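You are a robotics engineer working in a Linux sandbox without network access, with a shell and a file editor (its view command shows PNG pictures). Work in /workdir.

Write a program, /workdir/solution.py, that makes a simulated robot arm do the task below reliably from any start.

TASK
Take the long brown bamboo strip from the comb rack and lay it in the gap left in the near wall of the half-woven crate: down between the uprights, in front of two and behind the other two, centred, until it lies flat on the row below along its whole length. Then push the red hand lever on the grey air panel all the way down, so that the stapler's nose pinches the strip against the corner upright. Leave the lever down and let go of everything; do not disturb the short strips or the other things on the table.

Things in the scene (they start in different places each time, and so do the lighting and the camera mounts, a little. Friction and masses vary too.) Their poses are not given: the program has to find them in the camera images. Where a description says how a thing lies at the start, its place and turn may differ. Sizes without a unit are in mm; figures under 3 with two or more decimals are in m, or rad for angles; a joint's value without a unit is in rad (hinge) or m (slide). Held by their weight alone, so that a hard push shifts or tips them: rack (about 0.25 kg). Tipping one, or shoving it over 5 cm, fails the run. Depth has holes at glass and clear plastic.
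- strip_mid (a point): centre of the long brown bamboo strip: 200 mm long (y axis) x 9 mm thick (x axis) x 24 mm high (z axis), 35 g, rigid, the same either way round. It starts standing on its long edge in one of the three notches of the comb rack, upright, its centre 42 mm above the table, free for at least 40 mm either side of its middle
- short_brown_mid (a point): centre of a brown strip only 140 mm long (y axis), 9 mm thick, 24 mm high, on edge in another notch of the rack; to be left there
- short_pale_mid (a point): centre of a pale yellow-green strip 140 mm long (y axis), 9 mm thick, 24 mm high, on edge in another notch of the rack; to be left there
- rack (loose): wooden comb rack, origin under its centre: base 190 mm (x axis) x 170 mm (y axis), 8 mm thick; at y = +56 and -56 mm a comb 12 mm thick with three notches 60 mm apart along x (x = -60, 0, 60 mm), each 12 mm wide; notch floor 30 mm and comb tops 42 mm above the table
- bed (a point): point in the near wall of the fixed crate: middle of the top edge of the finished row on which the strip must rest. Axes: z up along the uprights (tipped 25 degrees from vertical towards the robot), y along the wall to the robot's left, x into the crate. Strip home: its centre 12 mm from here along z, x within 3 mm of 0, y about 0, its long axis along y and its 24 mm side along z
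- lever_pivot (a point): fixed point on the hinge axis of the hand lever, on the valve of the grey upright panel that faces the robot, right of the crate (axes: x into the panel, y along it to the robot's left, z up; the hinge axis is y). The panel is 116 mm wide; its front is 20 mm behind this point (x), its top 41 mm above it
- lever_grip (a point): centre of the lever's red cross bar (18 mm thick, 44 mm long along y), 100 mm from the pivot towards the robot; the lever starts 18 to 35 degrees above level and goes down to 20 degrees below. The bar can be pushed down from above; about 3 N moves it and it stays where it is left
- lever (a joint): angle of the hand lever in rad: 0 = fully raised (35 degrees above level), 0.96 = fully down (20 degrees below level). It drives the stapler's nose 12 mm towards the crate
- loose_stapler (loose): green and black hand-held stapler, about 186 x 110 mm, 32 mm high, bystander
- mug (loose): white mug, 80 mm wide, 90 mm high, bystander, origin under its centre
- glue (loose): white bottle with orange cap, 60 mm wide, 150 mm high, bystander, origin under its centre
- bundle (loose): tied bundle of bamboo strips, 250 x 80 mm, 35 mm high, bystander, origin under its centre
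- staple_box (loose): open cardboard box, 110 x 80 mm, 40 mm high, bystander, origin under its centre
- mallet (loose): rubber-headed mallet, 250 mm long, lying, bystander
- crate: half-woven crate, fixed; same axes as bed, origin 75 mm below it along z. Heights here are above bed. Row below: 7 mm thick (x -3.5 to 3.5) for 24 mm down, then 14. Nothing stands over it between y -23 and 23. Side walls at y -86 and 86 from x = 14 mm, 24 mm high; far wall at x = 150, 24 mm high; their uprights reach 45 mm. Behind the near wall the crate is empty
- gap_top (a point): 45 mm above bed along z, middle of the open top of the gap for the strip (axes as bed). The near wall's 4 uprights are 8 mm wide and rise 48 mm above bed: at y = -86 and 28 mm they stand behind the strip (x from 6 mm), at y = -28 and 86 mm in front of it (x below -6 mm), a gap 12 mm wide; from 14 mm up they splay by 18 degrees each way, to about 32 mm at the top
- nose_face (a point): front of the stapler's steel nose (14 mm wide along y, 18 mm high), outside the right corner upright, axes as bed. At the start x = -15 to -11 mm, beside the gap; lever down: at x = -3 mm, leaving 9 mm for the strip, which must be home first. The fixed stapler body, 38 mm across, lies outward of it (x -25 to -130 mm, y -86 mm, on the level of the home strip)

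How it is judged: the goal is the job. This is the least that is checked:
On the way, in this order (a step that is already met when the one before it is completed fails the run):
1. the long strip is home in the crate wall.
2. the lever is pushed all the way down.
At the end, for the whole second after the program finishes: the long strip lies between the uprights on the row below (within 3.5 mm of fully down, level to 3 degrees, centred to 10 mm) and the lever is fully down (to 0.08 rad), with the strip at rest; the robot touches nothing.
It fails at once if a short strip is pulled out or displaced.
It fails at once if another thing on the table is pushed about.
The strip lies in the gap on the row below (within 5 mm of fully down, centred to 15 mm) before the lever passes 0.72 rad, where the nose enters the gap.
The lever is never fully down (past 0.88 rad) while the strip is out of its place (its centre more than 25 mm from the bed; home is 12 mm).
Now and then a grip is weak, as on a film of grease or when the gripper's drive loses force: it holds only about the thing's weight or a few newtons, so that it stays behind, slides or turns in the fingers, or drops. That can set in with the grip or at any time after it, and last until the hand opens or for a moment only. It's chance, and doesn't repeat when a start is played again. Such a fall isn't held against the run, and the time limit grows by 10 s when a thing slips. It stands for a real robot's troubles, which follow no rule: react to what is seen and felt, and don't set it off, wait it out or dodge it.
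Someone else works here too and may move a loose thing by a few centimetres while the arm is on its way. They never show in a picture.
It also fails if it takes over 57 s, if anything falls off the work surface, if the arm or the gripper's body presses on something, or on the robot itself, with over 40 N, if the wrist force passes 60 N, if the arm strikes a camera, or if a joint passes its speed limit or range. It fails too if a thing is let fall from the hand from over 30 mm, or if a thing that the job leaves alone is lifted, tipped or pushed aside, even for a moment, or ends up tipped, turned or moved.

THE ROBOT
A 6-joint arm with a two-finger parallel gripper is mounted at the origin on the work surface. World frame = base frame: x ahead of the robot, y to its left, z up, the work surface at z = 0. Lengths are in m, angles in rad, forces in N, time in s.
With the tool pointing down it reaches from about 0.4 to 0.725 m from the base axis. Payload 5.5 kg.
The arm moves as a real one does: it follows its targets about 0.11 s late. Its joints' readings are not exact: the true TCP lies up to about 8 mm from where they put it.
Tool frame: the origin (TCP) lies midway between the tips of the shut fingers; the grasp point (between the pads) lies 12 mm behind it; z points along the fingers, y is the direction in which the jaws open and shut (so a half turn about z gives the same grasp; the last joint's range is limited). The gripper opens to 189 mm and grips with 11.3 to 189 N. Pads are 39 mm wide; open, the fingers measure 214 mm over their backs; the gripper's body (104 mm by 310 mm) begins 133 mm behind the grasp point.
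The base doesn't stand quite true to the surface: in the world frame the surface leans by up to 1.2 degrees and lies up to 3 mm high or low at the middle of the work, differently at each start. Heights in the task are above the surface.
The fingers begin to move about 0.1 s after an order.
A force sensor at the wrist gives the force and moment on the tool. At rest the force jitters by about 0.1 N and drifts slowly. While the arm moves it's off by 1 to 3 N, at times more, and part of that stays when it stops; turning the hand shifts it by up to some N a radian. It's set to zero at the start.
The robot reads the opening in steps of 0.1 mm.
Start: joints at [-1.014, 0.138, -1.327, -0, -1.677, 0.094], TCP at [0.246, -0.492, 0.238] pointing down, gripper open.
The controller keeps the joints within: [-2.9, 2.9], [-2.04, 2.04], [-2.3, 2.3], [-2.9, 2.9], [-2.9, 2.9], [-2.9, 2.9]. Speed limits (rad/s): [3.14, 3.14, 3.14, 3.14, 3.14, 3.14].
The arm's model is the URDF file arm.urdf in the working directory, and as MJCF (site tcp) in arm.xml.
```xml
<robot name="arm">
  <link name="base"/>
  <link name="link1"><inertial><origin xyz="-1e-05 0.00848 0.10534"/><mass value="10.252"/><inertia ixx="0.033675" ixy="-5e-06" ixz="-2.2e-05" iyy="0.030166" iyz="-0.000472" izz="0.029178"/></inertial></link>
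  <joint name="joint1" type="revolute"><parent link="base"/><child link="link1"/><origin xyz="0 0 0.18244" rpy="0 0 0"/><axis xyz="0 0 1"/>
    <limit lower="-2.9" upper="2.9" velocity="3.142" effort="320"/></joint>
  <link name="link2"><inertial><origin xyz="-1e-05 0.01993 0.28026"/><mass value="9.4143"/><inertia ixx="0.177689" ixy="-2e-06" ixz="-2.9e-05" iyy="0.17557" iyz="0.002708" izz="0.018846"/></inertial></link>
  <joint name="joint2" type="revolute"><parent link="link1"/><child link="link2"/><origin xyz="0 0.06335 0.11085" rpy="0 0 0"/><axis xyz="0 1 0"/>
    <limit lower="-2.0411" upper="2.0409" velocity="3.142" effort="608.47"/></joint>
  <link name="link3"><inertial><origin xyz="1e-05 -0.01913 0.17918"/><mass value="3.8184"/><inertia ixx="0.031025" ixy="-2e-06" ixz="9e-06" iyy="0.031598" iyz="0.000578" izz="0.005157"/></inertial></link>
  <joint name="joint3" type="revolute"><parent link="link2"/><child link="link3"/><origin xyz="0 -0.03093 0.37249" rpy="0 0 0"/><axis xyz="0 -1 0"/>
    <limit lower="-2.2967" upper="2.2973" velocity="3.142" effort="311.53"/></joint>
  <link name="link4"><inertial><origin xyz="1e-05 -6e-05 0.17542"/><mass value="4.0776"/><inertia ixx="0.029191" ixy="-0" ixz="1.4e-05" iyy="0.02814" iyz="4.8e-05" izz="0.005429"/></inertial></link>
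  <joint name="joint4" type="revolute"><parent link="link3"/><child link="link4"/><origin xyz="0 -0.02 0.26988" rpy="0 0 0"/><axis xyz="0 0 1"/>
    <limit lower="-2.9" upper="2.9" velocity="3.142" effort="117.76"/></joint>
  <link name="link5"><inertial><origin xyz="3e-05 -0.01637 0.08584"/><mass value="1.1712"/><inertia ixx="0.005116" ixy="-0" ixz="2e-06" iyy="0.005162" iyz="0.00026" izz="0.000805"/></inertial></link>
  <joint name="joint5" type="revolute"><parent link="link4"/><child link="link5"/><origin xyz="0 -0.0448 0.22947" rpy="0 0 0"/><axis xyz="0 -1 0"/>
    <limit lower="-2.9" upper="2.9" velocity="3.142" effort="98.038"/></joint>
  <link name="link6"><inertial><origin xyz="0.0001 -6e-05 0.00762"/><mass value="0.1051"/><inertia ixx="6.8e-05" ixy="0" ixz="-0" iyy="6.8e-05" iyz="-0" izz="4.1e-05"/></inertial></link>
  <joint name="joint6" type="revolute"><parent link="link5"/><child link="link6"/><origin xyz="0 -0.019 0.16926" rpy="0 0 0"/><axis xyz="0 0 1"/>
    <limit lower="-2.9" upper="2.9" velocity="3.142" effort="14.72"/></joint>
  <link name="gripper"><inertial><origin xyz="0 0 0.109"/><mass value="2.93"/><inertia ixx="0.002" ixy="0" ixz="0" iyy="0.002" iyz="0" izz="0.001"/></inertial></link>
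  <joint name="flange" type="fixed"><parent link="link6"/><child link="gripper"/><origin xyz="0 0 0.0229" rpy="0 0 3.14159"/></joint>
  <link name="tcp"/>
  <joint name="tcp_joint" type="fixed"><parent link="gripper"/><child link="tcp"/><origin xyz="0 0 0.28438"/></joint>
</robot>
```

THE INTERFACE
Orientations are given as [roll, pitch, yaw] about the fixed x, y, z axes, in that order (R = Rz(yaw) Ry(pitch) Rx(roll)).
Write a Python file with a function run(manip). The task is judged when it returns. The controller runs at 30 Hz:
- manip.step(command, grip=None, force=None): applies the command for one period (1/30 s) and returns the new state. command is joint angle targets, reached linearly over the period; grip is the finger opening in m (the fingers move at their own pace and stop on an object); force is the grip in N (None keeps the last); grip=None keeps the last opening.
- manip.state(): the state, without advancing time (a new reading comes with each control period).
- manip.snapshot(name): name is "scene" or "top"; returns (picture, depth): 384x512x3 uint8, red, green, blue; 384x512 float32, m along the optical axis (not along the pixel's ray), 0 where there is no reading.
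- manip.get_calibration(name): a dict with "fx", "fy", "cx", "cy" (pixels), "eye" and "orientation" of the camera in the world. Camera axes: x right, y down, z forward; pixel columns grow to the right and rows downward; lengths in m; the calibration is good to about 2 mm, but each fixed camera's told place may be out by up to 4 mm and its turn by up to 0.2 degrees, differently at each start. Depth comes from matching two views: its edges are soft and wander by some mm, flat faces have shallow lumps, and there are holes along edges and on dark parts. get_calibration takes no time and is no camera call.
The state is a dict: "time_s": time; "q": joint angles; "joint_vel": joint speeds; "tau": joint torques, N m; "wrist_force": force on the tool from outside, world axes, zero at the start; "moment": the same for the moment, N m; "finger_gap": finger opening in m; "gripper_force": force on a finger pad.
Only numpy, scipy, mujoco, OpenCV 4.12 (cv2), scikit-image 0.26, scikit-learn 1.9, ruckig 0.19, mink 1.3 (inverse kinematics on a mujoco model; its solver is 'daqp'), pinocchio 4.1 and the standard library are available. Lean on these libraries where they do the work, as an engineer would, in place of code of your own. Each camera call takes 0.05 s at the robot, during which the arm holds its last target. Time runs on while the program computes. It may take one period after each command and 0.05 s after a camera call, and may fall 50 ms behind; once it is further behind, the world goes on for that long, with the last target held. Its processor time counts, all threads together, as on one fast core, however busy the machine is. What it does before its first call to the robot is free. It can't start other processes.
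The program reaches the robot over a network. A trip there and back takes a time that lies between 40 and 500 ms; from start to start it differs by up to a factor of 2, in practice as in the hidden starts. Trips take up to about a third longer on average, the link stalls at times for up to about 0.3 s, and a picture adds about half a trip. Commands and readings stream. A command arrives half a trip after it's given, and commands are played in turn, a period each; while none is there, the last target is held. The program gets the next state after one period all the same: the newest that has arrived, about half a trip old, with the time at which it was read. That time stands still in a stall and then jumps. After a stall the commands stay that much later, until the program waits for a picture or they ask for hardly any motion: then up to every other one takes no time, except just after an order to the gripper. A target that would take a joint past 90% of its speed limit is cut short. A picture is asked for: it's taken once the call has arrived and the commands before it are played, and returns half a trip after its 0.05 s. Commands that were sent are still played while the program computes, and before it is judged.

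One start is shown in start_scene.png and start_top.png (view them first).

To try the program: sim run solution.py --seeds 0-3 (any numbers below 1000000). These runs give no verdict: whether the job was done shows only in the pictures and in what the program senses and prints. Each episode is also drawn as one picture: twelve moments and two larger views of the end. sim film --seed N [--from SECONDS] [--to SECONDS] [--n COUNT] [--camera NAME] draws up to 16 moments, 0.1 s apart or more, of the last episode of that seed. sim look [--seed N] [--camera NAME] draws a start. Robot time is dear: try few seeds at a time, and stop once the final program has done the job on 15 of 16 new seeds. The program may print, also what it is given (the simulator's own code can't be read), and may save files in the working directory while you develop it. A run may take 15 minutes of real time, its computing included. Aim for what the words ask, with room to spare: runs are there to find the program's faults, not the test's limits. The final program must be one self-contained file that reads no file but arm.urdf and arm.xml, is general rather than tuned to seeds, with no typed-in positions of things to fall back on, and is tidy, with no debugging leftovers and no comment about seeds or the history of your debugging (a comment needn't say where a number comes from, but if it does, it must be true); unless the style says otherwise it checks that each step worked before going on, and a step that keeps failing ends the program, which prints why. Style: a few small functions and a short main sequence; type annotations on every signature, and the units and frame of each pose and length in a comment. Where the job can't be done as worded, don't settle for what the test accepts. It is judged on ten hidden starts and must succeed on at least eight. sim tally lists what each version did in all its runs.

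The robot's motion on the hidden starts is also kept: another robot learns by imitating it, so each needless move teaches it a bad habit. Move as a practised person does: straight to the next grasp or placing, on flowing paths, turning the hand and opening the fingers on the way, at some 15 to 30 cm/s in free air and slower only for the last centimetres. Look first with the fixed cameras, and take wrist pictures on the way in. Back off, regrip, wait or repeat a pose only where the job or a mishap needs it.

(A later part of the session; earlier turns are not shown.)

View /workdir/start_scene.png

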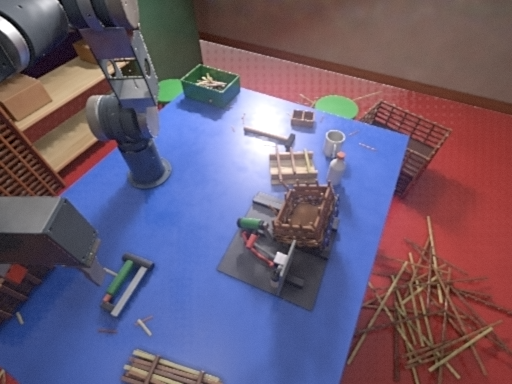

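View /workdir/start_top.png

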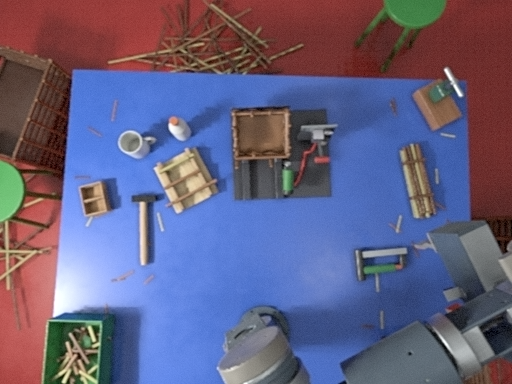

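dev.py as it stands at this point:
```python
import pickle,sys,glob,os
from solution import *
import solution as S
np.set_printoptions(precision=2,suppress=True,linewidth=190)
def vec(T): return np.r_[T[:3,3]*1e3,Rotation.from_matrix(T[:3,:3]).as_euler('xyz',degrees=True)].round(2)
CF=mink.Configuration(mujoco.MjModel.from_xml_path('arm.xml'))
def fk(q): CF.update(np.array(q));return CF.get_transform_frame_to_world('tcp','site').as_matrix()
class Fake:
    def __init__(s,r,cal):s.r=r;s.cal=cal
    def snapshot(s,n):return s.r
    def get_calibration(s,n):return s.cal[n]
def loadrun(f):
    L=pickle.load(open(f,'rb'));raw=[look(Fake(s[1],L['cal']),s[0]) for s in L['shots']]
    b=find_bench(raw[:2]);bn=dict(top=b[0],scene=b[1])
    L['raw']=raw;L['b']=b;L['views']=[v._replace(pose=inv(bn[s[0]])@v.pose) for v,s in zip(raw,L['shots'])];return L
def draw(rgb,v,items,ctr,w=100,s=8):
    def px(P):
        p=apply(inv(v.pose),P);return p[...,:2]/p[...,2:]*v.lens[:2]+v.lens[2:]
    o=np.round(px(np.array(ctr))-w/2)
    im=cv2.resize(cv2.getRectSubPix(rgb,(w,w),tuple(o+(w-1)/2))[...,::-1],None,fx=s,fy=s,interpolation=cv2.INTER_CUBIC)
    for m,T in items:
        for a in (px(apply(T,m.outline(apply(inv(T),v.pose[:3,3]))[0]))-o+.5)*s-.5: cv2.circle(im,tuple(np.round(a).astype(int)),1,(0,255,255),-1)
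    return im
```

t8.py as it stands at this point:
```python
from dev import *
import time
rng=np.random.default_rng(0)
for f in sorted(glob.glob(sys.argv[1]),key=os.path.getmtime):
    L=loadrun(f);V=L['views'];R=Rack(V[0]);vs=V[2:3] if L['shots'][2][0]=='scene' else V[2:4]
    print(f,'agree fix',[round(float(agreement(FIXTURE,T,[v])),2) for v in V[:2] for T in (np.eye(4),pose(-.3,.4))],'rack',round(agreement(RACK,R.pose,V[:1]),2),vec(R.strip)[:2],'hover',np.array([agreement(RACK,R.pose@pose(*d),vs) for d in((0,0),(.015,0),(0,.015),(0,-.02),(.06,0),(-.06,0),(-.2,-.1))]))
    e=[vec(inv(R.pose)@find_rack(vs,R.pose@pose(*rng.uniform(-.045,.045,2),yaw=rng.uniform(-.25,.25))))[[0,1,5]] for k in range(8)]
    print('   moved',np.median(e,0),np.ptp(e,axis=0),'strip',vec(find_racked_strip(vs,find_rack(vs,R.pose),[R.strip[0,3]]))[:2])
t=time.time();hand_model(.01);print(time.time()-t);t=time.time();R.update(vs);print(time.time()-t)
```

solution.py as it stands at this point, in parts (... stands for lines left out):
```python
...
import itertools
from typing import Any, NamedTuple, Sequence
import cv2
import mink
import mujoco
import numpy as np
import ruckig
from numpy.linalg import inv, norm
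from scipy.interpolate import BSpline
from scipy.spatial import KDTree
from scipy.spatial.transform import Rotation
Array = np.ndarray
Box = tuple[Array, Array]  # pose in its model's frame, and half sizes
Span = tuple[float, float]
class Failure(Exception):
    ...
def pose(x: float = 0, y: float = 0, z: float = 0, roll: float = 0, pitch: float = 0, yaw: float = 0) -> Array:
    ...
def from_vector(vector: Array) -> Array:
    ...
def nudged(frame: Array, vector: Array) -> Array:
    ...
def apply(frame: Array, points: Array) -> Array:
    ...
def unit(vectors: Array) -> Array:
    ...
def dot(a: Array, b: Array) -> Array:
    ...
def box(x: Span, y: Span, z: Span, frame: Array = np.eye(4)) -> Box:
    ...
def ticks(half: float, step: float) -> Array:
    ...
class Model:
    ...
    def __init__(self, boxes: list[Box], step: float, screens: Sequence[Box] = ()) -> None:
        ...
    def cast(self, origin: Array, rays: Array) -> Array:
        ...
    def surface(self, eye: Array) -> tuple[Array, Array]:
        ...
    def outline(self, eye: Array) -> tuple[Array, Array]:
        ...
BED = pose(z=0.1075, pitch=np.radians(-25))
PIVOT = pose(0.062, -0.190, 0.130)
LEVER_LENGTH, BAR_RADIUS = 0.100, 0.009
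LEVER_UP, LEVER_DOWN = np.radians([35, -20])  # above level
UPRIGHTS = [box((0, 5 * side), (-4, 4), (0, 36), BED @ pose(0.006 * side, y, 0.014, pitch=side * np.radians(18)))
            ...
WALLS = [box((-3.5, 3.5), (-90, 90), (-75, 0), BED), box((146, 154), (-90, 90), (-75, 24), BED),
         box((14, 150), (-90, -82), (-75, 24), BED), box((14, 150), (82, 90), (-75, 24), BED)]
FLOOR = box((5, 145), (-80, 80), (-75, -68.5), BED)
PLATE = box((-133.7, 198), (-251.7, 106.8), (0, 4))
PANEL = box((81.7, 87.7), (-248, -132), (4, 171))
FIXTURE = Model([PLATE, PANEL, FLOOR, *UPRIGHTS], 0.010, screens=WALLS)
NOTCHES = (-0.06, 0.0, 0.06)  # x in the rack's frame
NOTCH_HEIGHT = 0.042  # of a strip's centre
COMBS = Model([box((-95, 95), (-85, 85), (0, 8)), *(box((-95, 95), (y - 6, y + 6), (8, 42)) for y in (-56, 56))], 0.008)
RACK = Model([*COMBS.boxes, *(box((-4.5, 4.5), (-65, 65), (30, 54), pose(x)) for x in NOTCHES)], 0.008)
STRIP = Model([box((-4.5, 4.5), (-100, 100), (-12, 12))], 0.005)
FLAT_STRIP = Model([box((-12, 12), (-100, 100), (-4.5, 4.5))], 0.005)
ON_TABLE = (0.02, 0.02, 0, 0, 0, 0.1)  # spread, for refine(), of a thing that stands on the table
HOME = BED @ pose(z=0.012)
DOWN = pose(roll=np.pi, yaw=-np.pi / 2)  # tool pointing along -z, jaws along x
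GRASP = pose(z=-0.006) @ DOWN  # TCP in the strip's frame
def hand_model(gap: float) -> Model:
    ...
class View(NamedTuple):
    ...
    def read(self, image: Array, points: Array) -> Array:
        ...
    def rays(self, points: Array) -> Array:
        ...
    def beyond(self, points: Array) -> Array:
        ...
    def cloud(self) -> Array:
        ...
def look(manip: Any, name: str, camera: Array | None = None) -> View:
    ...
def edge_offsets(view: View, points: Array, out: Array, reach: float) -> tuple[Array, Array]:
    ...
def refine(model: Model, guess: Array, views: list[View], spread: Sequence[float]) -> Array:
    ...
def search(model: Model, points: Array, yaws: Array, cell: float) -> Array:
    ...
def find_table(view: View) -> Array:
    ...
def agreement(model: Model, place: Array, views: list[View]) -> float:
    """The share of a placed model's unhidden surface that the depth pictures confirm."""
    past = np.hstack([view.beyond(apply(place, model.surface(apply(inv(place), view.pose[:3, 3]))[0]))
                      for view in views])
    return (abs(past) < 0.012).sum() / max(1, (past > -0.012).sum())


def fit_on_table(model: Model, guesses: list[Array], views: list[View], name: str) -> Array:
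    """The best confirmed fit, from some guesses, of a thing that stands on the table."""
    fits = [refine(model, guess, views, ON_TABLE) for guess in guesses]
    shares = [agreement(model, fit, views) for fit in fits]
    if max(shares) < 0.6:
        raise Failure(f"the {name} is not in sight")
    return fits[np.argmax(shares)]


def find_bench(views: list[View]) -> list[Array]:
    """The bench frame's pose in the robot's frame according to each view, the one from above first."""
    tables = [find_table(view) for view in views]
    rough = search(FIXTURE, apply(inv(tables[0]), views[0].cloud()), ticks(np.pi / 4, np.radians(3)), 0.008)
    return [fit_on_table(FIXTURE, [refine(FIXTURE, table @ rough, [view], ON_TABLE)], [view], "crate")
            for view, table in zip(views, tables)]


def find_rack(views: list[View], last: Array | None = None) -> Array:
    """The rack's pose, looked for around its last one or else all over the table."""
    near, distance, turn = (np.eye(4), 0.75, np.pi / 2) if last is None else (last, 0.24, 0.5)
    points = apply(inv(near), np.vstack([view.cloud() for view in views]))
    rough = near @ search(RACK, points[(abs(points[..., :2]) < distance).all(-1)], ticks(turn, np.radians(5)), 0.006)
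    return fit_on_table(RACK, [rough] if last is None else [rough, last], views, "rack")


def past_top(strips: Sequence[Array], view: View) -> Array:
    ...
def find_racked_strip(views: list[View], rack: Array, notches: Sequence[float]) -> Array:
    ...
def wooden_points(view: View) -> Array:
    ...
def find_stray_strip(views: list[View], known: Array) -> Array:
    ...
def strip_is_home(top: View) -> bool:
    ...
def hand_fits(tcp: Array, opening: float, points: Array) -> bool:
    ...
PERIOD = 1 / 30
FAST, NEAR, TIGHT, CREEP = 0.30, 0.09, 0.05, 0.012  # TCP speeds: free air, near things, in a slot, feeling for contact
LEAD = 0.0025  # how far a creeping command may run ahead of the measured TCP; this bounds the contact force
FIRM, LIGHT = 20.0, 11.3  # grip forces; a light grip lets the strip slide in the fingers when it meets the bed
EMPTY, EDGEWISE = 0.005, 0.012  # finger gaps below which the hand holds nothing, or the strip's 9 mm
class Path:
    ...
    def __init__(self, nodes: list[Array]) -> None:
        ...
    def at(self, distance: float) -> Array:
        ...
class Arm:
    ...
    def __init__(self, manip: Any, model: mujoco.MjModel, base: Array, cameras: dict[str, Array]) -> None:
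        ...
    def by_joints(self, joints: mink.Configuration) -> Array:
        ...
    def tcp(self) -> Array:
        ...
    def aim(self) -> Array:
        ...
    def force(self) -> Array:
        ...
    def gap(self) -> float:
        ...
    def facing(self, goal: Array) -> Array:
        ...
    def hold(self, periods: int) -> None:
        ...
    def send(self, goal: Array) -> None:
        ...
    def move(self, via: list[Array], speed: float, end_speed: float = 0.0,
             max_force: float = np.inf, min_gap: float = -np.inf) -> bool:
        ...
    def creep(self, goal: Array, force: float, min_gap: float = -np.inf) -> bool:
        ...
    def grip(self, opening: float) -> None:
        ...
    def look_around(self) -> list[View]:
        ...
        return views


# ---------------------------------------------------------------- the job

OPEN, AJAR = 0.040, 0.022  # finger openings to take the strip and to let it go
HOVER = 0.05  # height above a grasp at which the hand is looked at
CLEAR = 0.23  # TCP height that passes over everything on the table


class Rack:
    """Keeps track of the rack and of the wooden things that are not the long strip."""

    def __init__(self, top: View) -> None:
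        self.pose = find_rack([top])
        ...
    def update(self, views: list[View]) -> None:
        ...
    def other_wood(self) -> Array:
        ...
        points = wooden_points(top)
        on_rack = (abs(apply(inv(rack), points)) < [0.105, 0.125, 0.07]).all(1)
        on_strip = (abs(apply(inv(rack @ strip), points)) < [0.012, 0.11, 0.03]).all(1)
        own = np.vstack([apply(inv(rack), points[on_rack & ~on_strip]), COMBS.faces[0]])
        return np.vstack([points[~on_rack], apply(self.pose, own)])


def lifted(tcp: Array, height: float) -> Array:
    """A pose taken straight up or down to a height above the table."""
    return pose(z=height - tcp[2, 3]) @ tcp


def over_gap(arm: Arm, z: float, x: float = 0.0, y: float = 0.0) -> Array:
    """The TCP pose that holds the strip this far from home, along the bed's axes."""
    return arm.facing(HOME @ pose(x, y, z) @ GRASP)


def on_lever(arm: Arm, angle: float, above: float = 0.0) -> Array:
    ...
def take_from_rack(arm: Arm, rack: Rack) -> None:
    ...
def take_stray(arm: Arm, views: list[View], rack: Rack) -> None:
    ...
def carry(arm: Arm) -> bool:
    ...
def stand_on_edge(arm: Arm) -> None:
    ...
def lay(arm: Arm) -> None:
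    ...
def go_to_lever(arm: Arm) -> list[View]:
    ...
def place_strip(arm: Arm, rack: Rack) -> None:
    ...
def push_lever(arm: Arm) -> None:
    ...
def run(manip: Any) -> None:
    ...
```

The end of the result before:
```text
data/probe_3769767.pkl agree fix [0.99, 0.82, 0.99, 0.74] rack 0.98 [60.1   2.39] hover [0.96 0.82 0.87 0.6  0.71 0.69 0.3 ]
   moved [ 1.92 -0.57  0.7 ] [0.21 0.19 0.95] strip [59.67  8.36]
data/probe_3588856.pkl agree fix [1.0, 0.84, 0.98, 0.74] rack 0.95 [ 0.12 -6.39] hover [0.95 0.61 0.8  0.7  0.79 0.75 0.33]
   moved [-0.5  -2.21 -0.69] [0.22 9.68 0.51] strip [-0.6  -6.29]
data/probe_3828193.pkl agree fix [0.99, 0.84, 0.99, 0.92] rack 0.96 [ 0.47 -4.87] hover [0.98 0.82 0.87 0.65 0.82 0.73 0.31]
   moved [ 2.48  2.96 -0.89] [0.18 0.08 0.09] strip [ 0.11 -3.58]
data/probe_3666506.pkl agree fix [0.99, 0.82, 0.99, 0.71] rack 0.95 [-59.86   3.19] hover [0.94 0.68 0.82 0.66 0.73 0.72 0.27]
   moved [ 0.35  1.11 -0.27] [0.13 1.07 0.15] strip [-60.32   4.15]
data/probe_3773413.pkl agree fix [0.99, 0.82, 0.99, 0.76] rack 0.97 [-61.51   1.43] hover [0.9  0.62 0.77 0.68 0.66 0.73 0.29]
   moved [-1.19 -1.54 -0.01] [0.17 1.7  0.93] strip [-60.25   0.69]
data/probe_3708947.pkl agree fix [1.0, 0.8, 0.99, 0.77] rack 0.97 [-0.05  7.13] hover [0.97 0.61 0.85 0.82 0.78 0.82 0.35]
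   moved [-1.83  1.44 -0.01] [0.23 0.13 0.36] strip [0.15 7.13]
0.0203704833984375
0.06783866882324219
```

```bash
cd /workdir; python3 - <<'E'
s=open('solution.py').read()
s=s.replace('''views: list[View], name: str) -> Array:
    """The best confirmed fit, from some guesses, of a thing that stands on the table."""''','''views: list[View], least: float, name: str) -> Array:
    """The best fit, from some guesses, of a thing that stands on the table; it needs the least agreement given."""''')
s=s.replace("if max(shares) < 0.6:","if max(shares) < least:").replace("    return fits[np.argmax(shares)]","    return refine(model, fits[np.argmax(shares)], views, ON_TABLE)")
s=s.replace('''    return [fit_on_table(FIXTURE, [refine(FIXTURE, table @ rough, [view], ON_TABLE)], [view], "crate")
            for view, table in zip(views, tables)]''','''    return [fit_on_table(FIXTURE, [table @ rough], [view], 0.88, "crate") for view, table in zip(views, tables)]''')
s=s.replace('views, "rack")','views, 0.7, "rack")')
open('solution.py','w').write(s)
E
sed -i 's/for k in range(8)/for k in range(25)/' t8.py; OMP_NUM_THREADS=1 python3 t8.py 'data/probe_*' | grep moved
cat > t9.py <<'E'
from dev import *
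obs=UPRIGHTS+WALLS+[PANEL,box((14,154),(80,94),(0,45),BED),box((14,154),(-94,-80),(0,45),BED),box((142,158),(-94,94),(0,45),BED),box((-130,-11),(-105,-67),(-7,31),BED),box((-45,80),(-212,-168),(120,197))]
def clear(P,obs=obs):
    out=[]
    for f,h in obs:
        q=abs(apply(inv(f),P))-h;out.append((norm(np.maximum(q,0),axis=1)+np.minimum(q.max(1),0)).min())
    return min(out)*1e3
hm=Model(hand_model(.04).boxes,.02).edges[0];sm=apply(inv(GRASP),STRIP.edges[0][::2]);H=lambda z:HOME@pose(z=z)@GRASP
for x,y,w in[(.05,.25,-13),(.1,.24,-15),(.14,.26,0),(0,.22,-25),(-.1,.2,-30),(-.19,.16,-40),(-.25,.14,-50),(-.33,.42,-11),(-.05,.4,25)]:
    g=pose(x,y,.042,yaw=np.radians(w))@GRASP;hv=pose(z=.05)@g
    p=Path([g@pose(z=-.014),pose(z=.07)@g,lifted(g,CLEAR),H(.12),H(.07)]);T=[p.at(d) for d in np.linspace(0,p.length*.9,60)]
    c=[]
    for st in((-.42,-.35,13),(-.24,-.35,38),(-.25,-.57,40)):
        q=Path([pose(*st[:2],.238,yaw=np.radians(st[2]))@DOWN,lifted(hv,CLEAR),hv]);c.append(min(clear(apply(q.at(d),hm)) for d in np.linspace(0,q.length,50)))
    print(x,y,w,'strip %.0f hand %.0f'%(min(clear(apply(t,sm)) for t in T),min(clear(apply(t,hm)) for t in T)),'len %.2f top %.3f'%(p.length,max(t[2,3] for t in T)),'approach',np.round(c))
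rd=PIVOT@pose(-.082-.003,0,.0574+.021)@DOWN;p=Path([H(.05),H(.1),lifted(rd,CLEAR),rd]);h0=Model(hand_model(.01).boxes,.01).edges[0]
print([round(clear(apply(p.at(d),h0))) for d in np.linspace(0,p.length,25)])
E
python3 t9.py
```

```text
   moved [ 1.95 -0.67  0.64] [0.11 0.1  0.19] strip [60.26  9.78]
   moved [-0.49 -1.12 -0.48] [0.1  0.24 0.09] strip [-0.73 -7.82]
   moved [ 2.53  3.03 -0.91] [0.14 0.18 0.12] strip [ 0.06 -5.29]
   moved [ 0.24  1.34 -0.25] [0.08 0.11 0.04] strip [-60.26   3.19]
   moved [-1.18 -1.47 -0.05] [0.09 0.14 0.17] strip [-60.13   0.6 ]
   moved [-1.82  1.45  0.02] [0.13 0.15 0.14] strip [0.17 6.94]
0.05 0.25 -13 strip 19 hand 47 len 0.41 top 0.215 approach [38. 25.  9.]
0.1 0.24 -15 strip 2 hand 34 len 0.42 top 0.215 approach [19.  7. -5.]
0.14 0.26 0 strip -3 hand 31 len 0.45 top 0.215 approach [18.  3. -5.]
0 0.22 -25 strip 22 hand 29 len 0.38 top 0.215 approach [39. 28. 15.]
-0.1 0.2 -30 strip 53 hand 41 len 0.38 top 0.215 approach [73. 62. 55.]
-0.19 0.16 -40 strip 54 hand 60 len 0.40 top 0.215 approach [104. 104. 104.]
-0.25 0.14 -50 strip 56 hand 62 len 0.44 top 0.215 approach [142. 142. 142.]
-0.33 0.42 -11 strip 62 hand 67 len 0.63 top 0.215 approach [264. 178. 188.]
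-0.05 0.4 25 strip 53 hand 57 len 0.53 top 0.215 approach [132.  89.  74.]
[10, 18, 25, 31, 36, 40, 44, 47, 47, 48, 50, 52, 54, 52, 44, 36, 29, 23, 18, 17, 18, 18, 18, 17, 11]
```

```bash
cd /workdir; python3 - <<'E'
import re
s=open('solution.py').read()
a=s.index('def lifted');b=s.index('def over_gap')
s=s[:a]+'''def aloft(tcp: Array) -> Array:
    """A TCP pose taken to travelling height, which rises with the crate towards its far wall."""
    return pose(z=0.21 + 0.6 * max(0, tcp[0, 3] + 0.08) - tcp[2, 3]) @ tcp


'''+s[b:]
s=s.replace("CLEAR = 0.23  # TCP height that passes over everything on the table\n","")
f=lambda s:re.sub(r'lifted\(([\w.()]+), ?CLEAR\)',r'aloft(\1)',s)
open('solution.py','w').write(f(s));t=f(open('t9.py').read());open('t9.py','w').write(t)
E
python3 t9.py; cat solution.py rec_tail.py > rec.py; sim run rec.py --seeds 3,6,7,8
```

```text
0.05 0.25 -13 strip 36 hand 60 len 0.44 top 0.237 approach [59. 48. 32.]
0.1 0.24 -15 strip 26 hand 62 len 0.47 top 0.250 approach [50. 41. 24.]
0.14 0.26 0 strip 31 hand 63 len 0.51 top 0.260 approach [60. 48. 29.]
0 0.22 -25 strip 27 hand 29 len 0.40 top 0.225 approach [45. 39. 25.]
-0.1 0.2 -30 strip 52 hand 41 len 0.37 top 0.210 approach [73. 59. 51.]
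-0.19 0.16 -40 strip 53 hand 58 len 0.39 top 0.210 approach [104. 104. 104.]
-0.25 0.14 -50 strip 55 hand 60 len 0.43 top 0.210 approach [142. 142. 137.]
-0.33 0.42 -11 strip 60 hand 66 len 0.62 top 0.210 approach [260. 177. 182.]
-0.05 0.4 25 strip 53 hand 57 len 0.53 top 0.215 approach [131.  88.  73.]
[10, 18, 25, 32, 37, 42, 46, 49, 50, 52, 55, 57, 59, 53, 45, 38, 32, 27, 24, 23, 24, 24, 22, 19, 11]
seed 3: ran (18.39 s, 0.59 s of it while the program computed)
  peaks (forces smoothed over 0.04 s; joint_speed as a share of its limit): {'wrist_N': 26.37, 'joint_speed': 0.4}
  printed:
    Done: the strip is home and the lever is down.
    data/run_3588856.pkl
seed 6: ran (19.97 s, 0.57 s of it while the program computed)
  peaks (forces smoothed over 0.04 s; joint_speed as a share of its limit): {'wrist_N': 25.69, 'joint_speed': 0.39}
  printed:
    Done: the strip is home and the lever is down.
    data/run_4167133.pkl
seed 7: ran (18.86 s, 0.59 s of it while the program computed)
  peaks (forces smoothed over 0.04 s; joint_speed as a share of its limit): {'wrist_N': 25.6, 'joint_speed': 0.39}
  printed:
    Done: the strip is home and the lever is down.
    data/run_3469169.pkl
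seed 8: stopped at 19.01 s: the force at the wrist passed 60 N (19.01 s, 0.95 s of it while the program computed)
  peaks (forces smoothed over 0.04 s; joint_speed as a share of its limit): {'wrist_N': 84.31, 'joint_speed': 0.39}
seed 3 drawn, picture: /workdir/pics/film_19_3.png
seed 6 drawn, picture: /workdir/pics/film_19_6.png
seed 7 drawn, picture: /workdir/pics/film_19_7.png
seed 8 drawn, picture: /workdir/pics/film_19_8.png
4 run
```

View /workdir/pics/film_19_8.png

```bash
cd /workdir; ls -t data | head -5; sim film --seed 8 --from 4.5 --to 19 --n 16 --camera top
```

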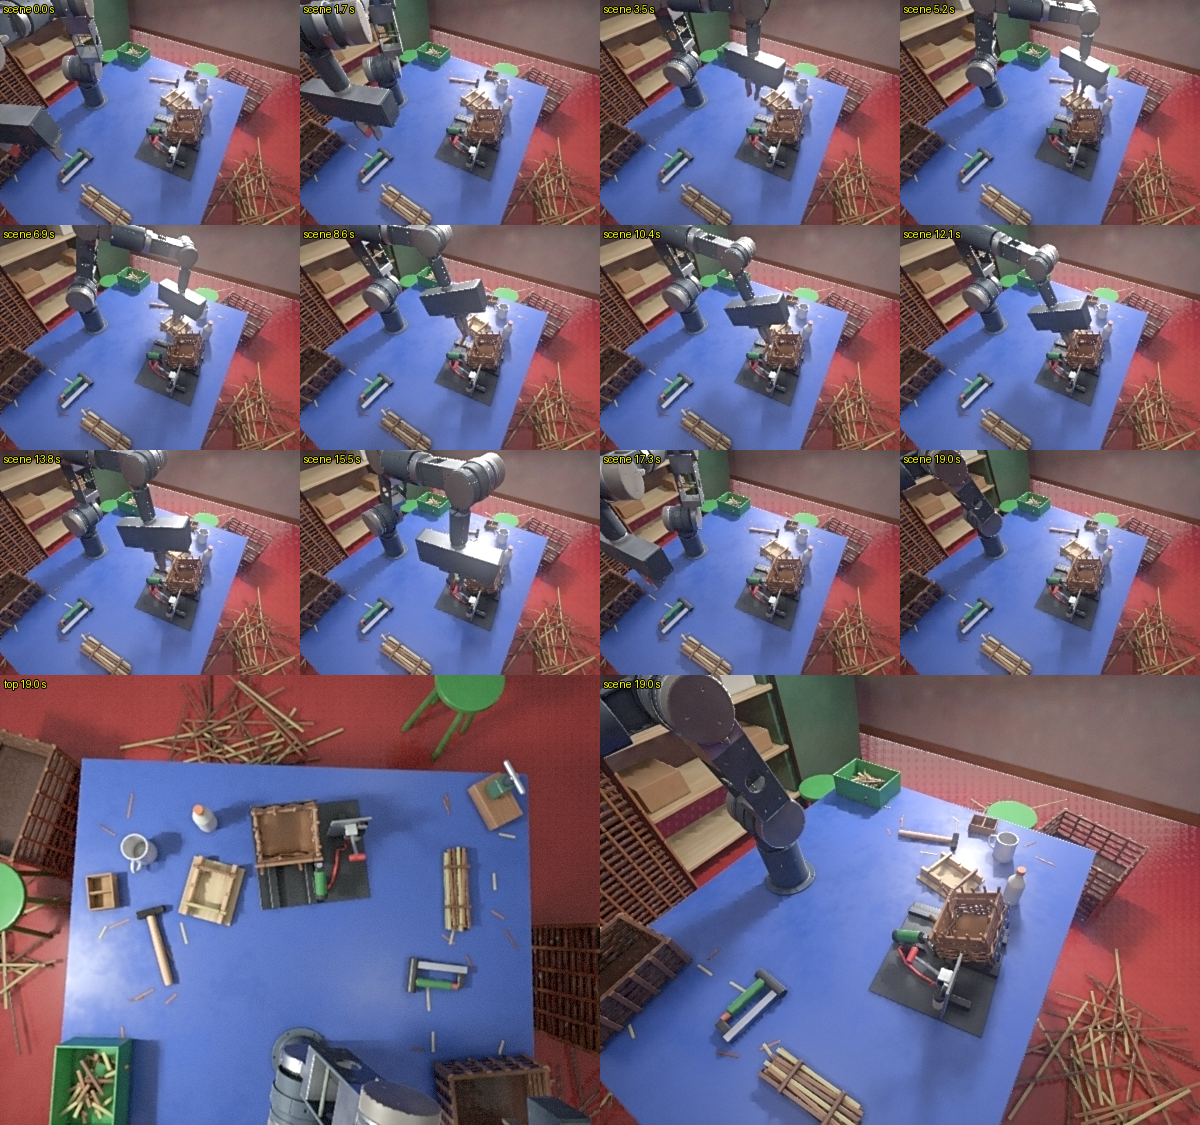

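```text
run_4167133.pkl
run_3469169.pkl
run_3588856.pkl
probe_3708947.pkl
probe_3773413.pkl
picture: /workdir/pics/part_0_8.png
```

View /workdir/pics/part_0_8.png

```bash
cd /workdir; cat > t10.py <<'E'
from dev import *
ims=[]
for f in sorted(glob.glob('data/run_*'),key=os.path.getmtime)+['data/probe_3769767.pkl']:
    L=loadrun(f);V=L['views'];k=6 if 'run' in f else 5
    print(np.nan_to_num(past_top([HOME],V[k])[0]*1e3,nan=999).astype(int),'\n  empty',np.nan_to_num(past_top([HOME],V[0])[0]*1e3,nan=999).astype(int),refine(STRIP,HOME,[V[k]],(0,.01,0,0,0,0))[1,3]*1e3)
    ims.append(draw(L['shots'][k][1][0],V[k],[(STRIP,HOME)],HOME[:3,3],90,9))
cv2.imwrite('pics/a.png',np.vstack([np.hstack(ims[:2]),np.hstack(ims[2:])]))
E
python3 t10.py
```

View /workdir/pics/a.png

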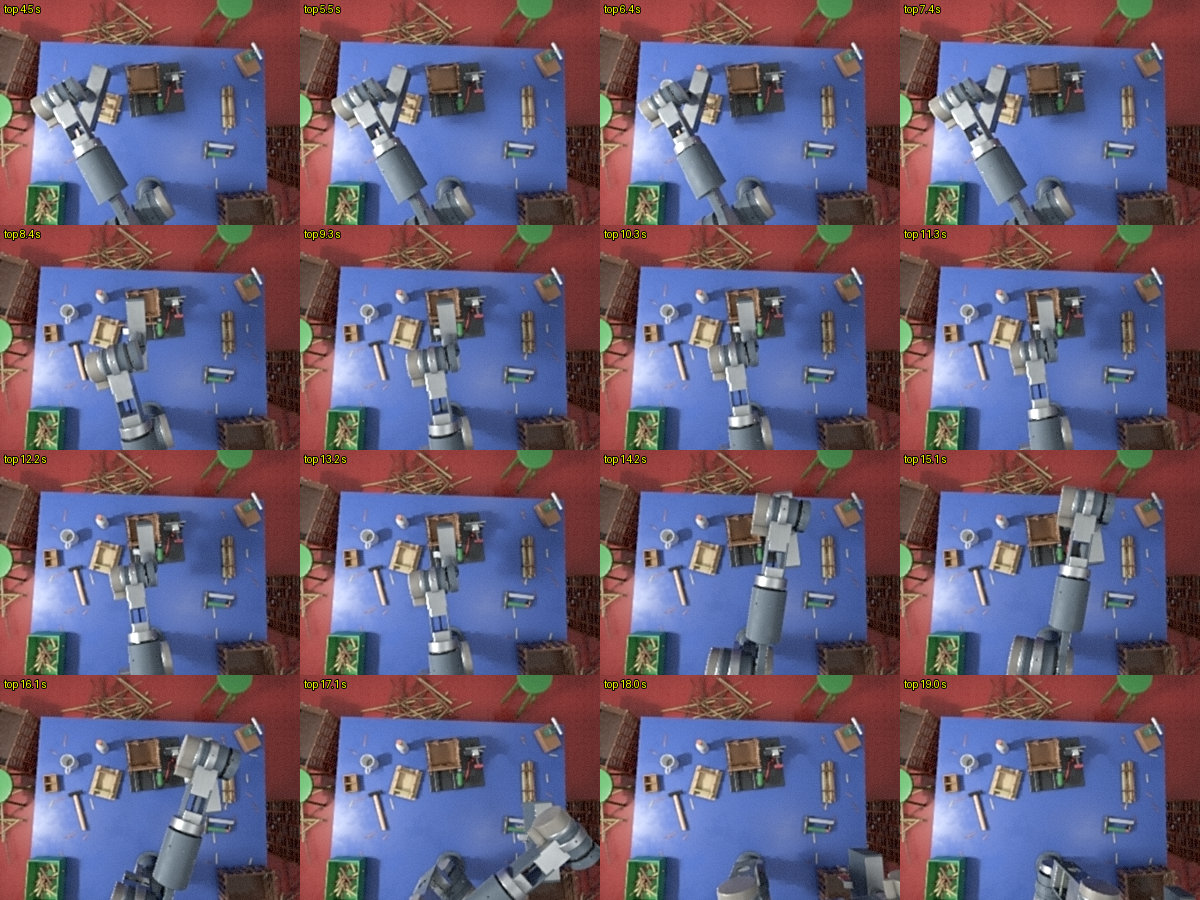

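```text
[ 11  10   7   6   5   9   7   8  10   7   6  10  10   8  10 999 999 999 999   6  12  22  18 999  14  13  10  11  11  15  16  17  15  17  12  11   8   4   3   4   5   4   4   2   5   5   9
  16 999  84 119] 
  empty [129 131 131 121 113 102  96  89  86  90  87  81  68  64  64  69  73 999 999  38 999 999 999 999 999 999 999 999 999 999 999 999 999 999 999 999 999 999 999 999 999 999 999 999 999 999 999
  43 999 999 123] 7.704756438658201
[999  21  17  14  18  16  11   8   9   7   5   6   5   9 999 999  14   9   6 999 999  13  11  11  11 999 999   0   4   5   6   7   3   6  10   9   9   8   6  11   9  11   8   7   4   3   1
   2   8 999 999] 
  empty [129 127 110 999 999 999 999 999 999 999 999 999  59 999 999  59 999 999  33  48  73  86  87  93 999 999 999 999 999 999 999 999 999 999 999 999 999 999 999 999 999  46  43  39 999 999 999
  42 999 999 124] 0.4520916975822912
[ 48  25   8   5   4   8  11   9   9  12 999 999  17  15  15  17  17  12   5   7   7   6   7   9   4   4   6   4   4   4   3   4   5 999 999   3   9   8   6   6   6   6   4   5   4   2   3
  12 999 999 999] 
  empty [127 124 116  94  83  85 999 999 999 999  77  67  60  63  62 999 999 999 999  37 999 999 999 999 999 999 999 999 999  67  78  81 999 999 999 999 999 999 999 999 999 999 999 999 999 999  43
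 999 110 125 128] 0.7032826086610545
[999 999  21 999 999  10   6   4   4   3   1   5   5   5   7  10  10   3   4   5   6   6   3   6   6   7   2   7   8   5   1   2   6 999  15 999 999  26  29 999 999 999 999 999  16  12   1
   0 999 999 999] 
  empty [128 128 123 116 107 102  89  77  68  56  49  57 999 999 999 999 999 999 999 999 999 999 999  69 999 999  59  48  41  47 999 999 999 999  81  78  70  68  65  69  78 999 999 113 999 999 999
 999 999 127 133] -3.800329142377104
```

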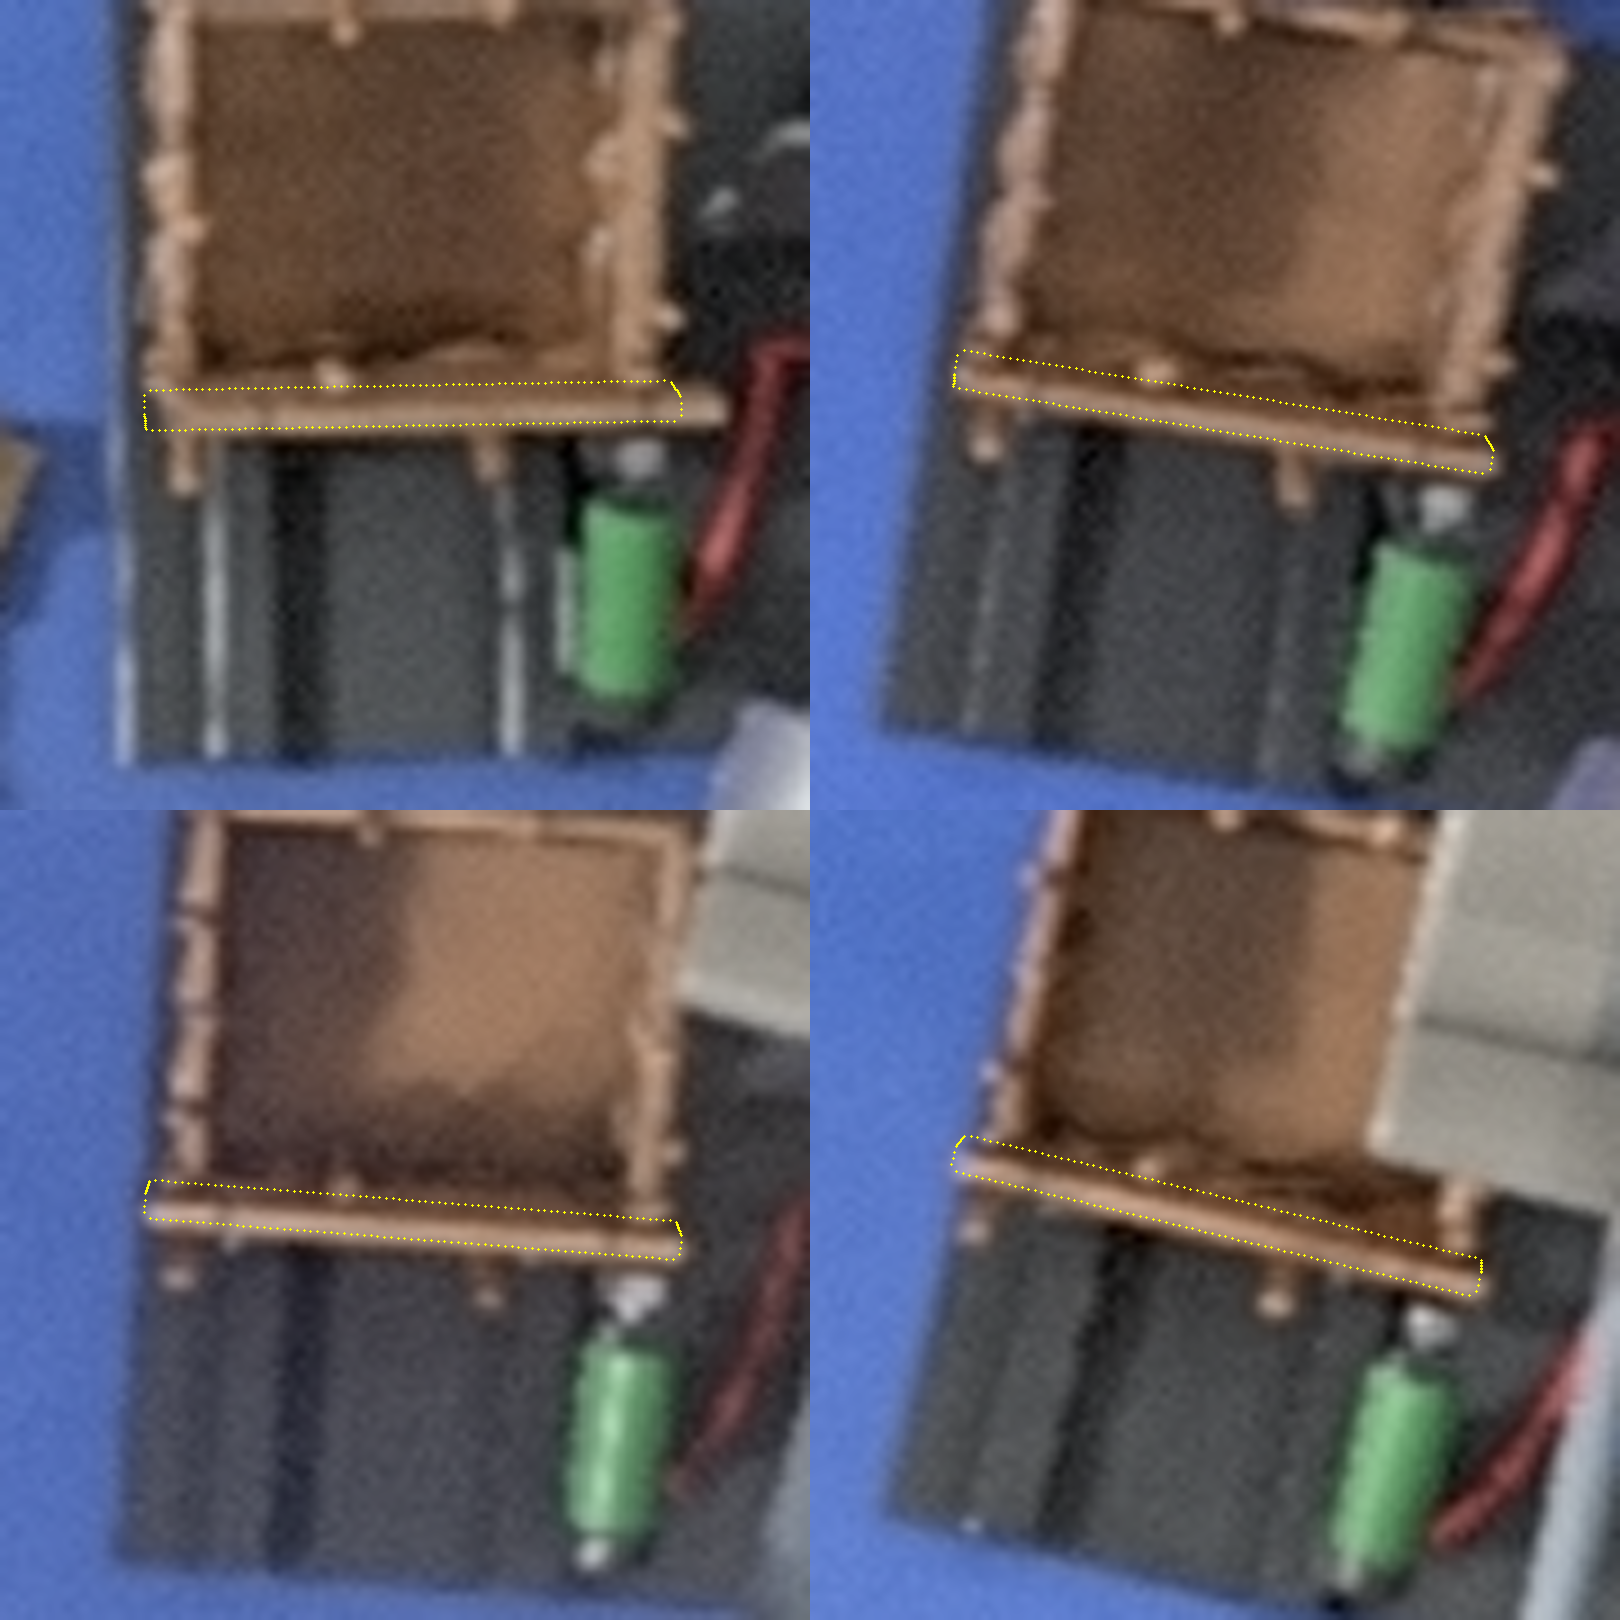

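```bash
cd /workdir; cat > t11.py <<'E'
from dev import *
def slide(strip,views):
    ys=np.arange(-.15,.1505,.001);line=apply(strip,np.outer(ys,[0,1,0]));score=0
    for v in views:
        side=unit(np.cross(v.rays(line),strip[:3,1]));w=abs(side@strip[:3,:3])@[.0045,0,.012]+.005
        r,g,b=v.read(v.colour,line[:,None]+(side*w[:,None])[:,None]*np.array([0,-1,1])[:,None]).T
        ridge=[1,-.5,-.5]@np.minimum(r-g,g-b+10);ridge[v.beyond(line)<-.04]=np.nan
        step=np.nan_to_num(np.convolve(ridge,np.sign(np.arange(10,-11,-1))/10,'valid'))
        score=score+step[:-200]-step[200:]
    k=score.argmax();o=score.copy();o[max(0,k-8):k+9]=-99
    return k-40,int(score[k]),int(o.max())
ims=[]
for f in sorted(glob.glob('data/run_*')+glob.glob('data/probe_*'),key=os.path.getmtime):
    L=loadrun(f);V=L['views'];R=Rack(V[0]);run='run' in f;vs=V[2:4] if run else V[2:3]
    R2=find_rack(vs,R.pose);n=pose(R.strip[0,3],0,.042)
    print(f,'first',vec(R.strip)[1],slide(R.pose@n,V[:1]),slide(R.pose@n,V[1:2]),'| rack',vec(inv(R.pose)@R2)[[0,1,5]],vec(find_racked_strip(vs,R2,[R.strip[0,3]]))[1],slide(R2@n,vs),end=' ')
    k=4 if run else 3
    if len(V)>k:
        told=inv(L['b'][0])@fk(L['shots'][k+1][2]['q']);T=refine(hand_model(.009),told,V[k:k+2],[.01]*6)@inv(GRASP);print('| hand',slide(T,V[k:k+1]),slide(T,V[k+1:k+2]),slide(T,V[k:k+2]),end=' ')
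    if len(V)>k+2: print('| home',slide(HOME,V[k+2:k+3]),end='')
    print()
    if run: ims+=[draw(L['shots'][j][1][0],V[j],[(STRIP,R2@R.strip),(COMBS,R2)],R2[:3,3],90,7) for j in(2,3)]
cv2.imwrite('pics/a.png',np.vstack([np.hstack(ims[::2]),np.hstack(ims[1::2])]))
E
python3 t11.py
```

View /workdir/pics/a.png

```text
data/probe_3769767.pkl first 1.85 (np.int64(-2), 25, 16) (np.int64(5), 6, 4) | rack [ 1.93 -0.69  0.71] 9.78 (np.int64(4), 4, 2) | hand (np.int64(0), 29, 8) (np.int64(-6), 47, 18) (np.int64(-3), 69, 25) | home (np.int64(-1), 8, 6)
data/probe_3588856.pkl first -6.45 (np.int64(-5), 23, 6) (np.int64(-5), 14, 8) | rack [-0.48 -1.13 -0.46] -7.82 (np.int64(-3), 14, 8) 
data/probe_3828193.pkl first -4.81 (np.int64(-6), 28, 9) (np.int64(2), 16, 12) | rack [ 2.54  3.04 -0.93] -5.29 (np.int64(35), 5, 3) | hand (np.int64(-13), 11, 7) (np.int64(-9), 25, 8) (np.int64(-11), 35, 18) 
data/probe_3666506.pkl first 2.78 (np.int64(-2), 18, 12) (np.int64(-11), 14, 11) | rack [ 0.25  1.32 -0.25] 3.19 (np.int64(-18), 14, 10) | hand (np.int64(-3), 15, 8) (np.int64(-2), 61, 28) (np.int64(-2), 77, 36) 
data/probe_3773413.pkl first 1.64 (np.int64(-1), 30, 14) (np.int64(-3), 15, 11) | rack [-1.2  -1.47 -0.08] 0.6 (np.int64(40), 13, 11) | hand (np.int64(-4), 9, 6) (np.int64(-2), 60, 18) (np.int64(-3), 69, 28) 
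data/probe_3708947.pkl first 6.99 (np.int64(7), 16, 8) (np.int64(9), 23, 18) | rack [-1.85  1.48  0.05] 6.94 (np.int64(5), 16, 14) | hand (np.int64(-2), 14, 7) (np.int64(-2), 50, 25) (np.int64(-2), 64, 32) 
data/run_3588856.pkl first -6.45 (np.int64(-5), 23, 6) (np.int64(-5), 14, 8) | rack [-0.23 -0.81 -0.01] 10.73 (np.int64(-5), 23, 12) | hand (np.int64(-17), 13, 8) (np.int64(-17), 23, 11) (np.int64(-17), 37, 20) | home (np.int64(-18), 15, 8)
data/run_3469169.pkl first 0.77 (np.int64(-1), 22, 5) (np.int64(10), 9, 5) | rack [ 0.69 -0.44 -0.66] -0.64 (np.int64(30), 10, 5) | hand (np.int64(-7), 9, 5) (np.int64(0), 54, 21) (np.int64(-1), 60, 29) | home (np.int64(-3), 6, 4)
data/run_4167133.pkl first 0.6 (np.int64(-1), 28, 10) (np.int64(9), 7, 4) | rack [ 2.31  0.11 -0.33] 2.26 (np.int64(-4), 14, 6) | hand (np.int64(-1), 16, 7) (np.int64(-2), 49, 34) (np.int64(-2), 66, 43) | home (np.int64(-4), 7, 4)
```

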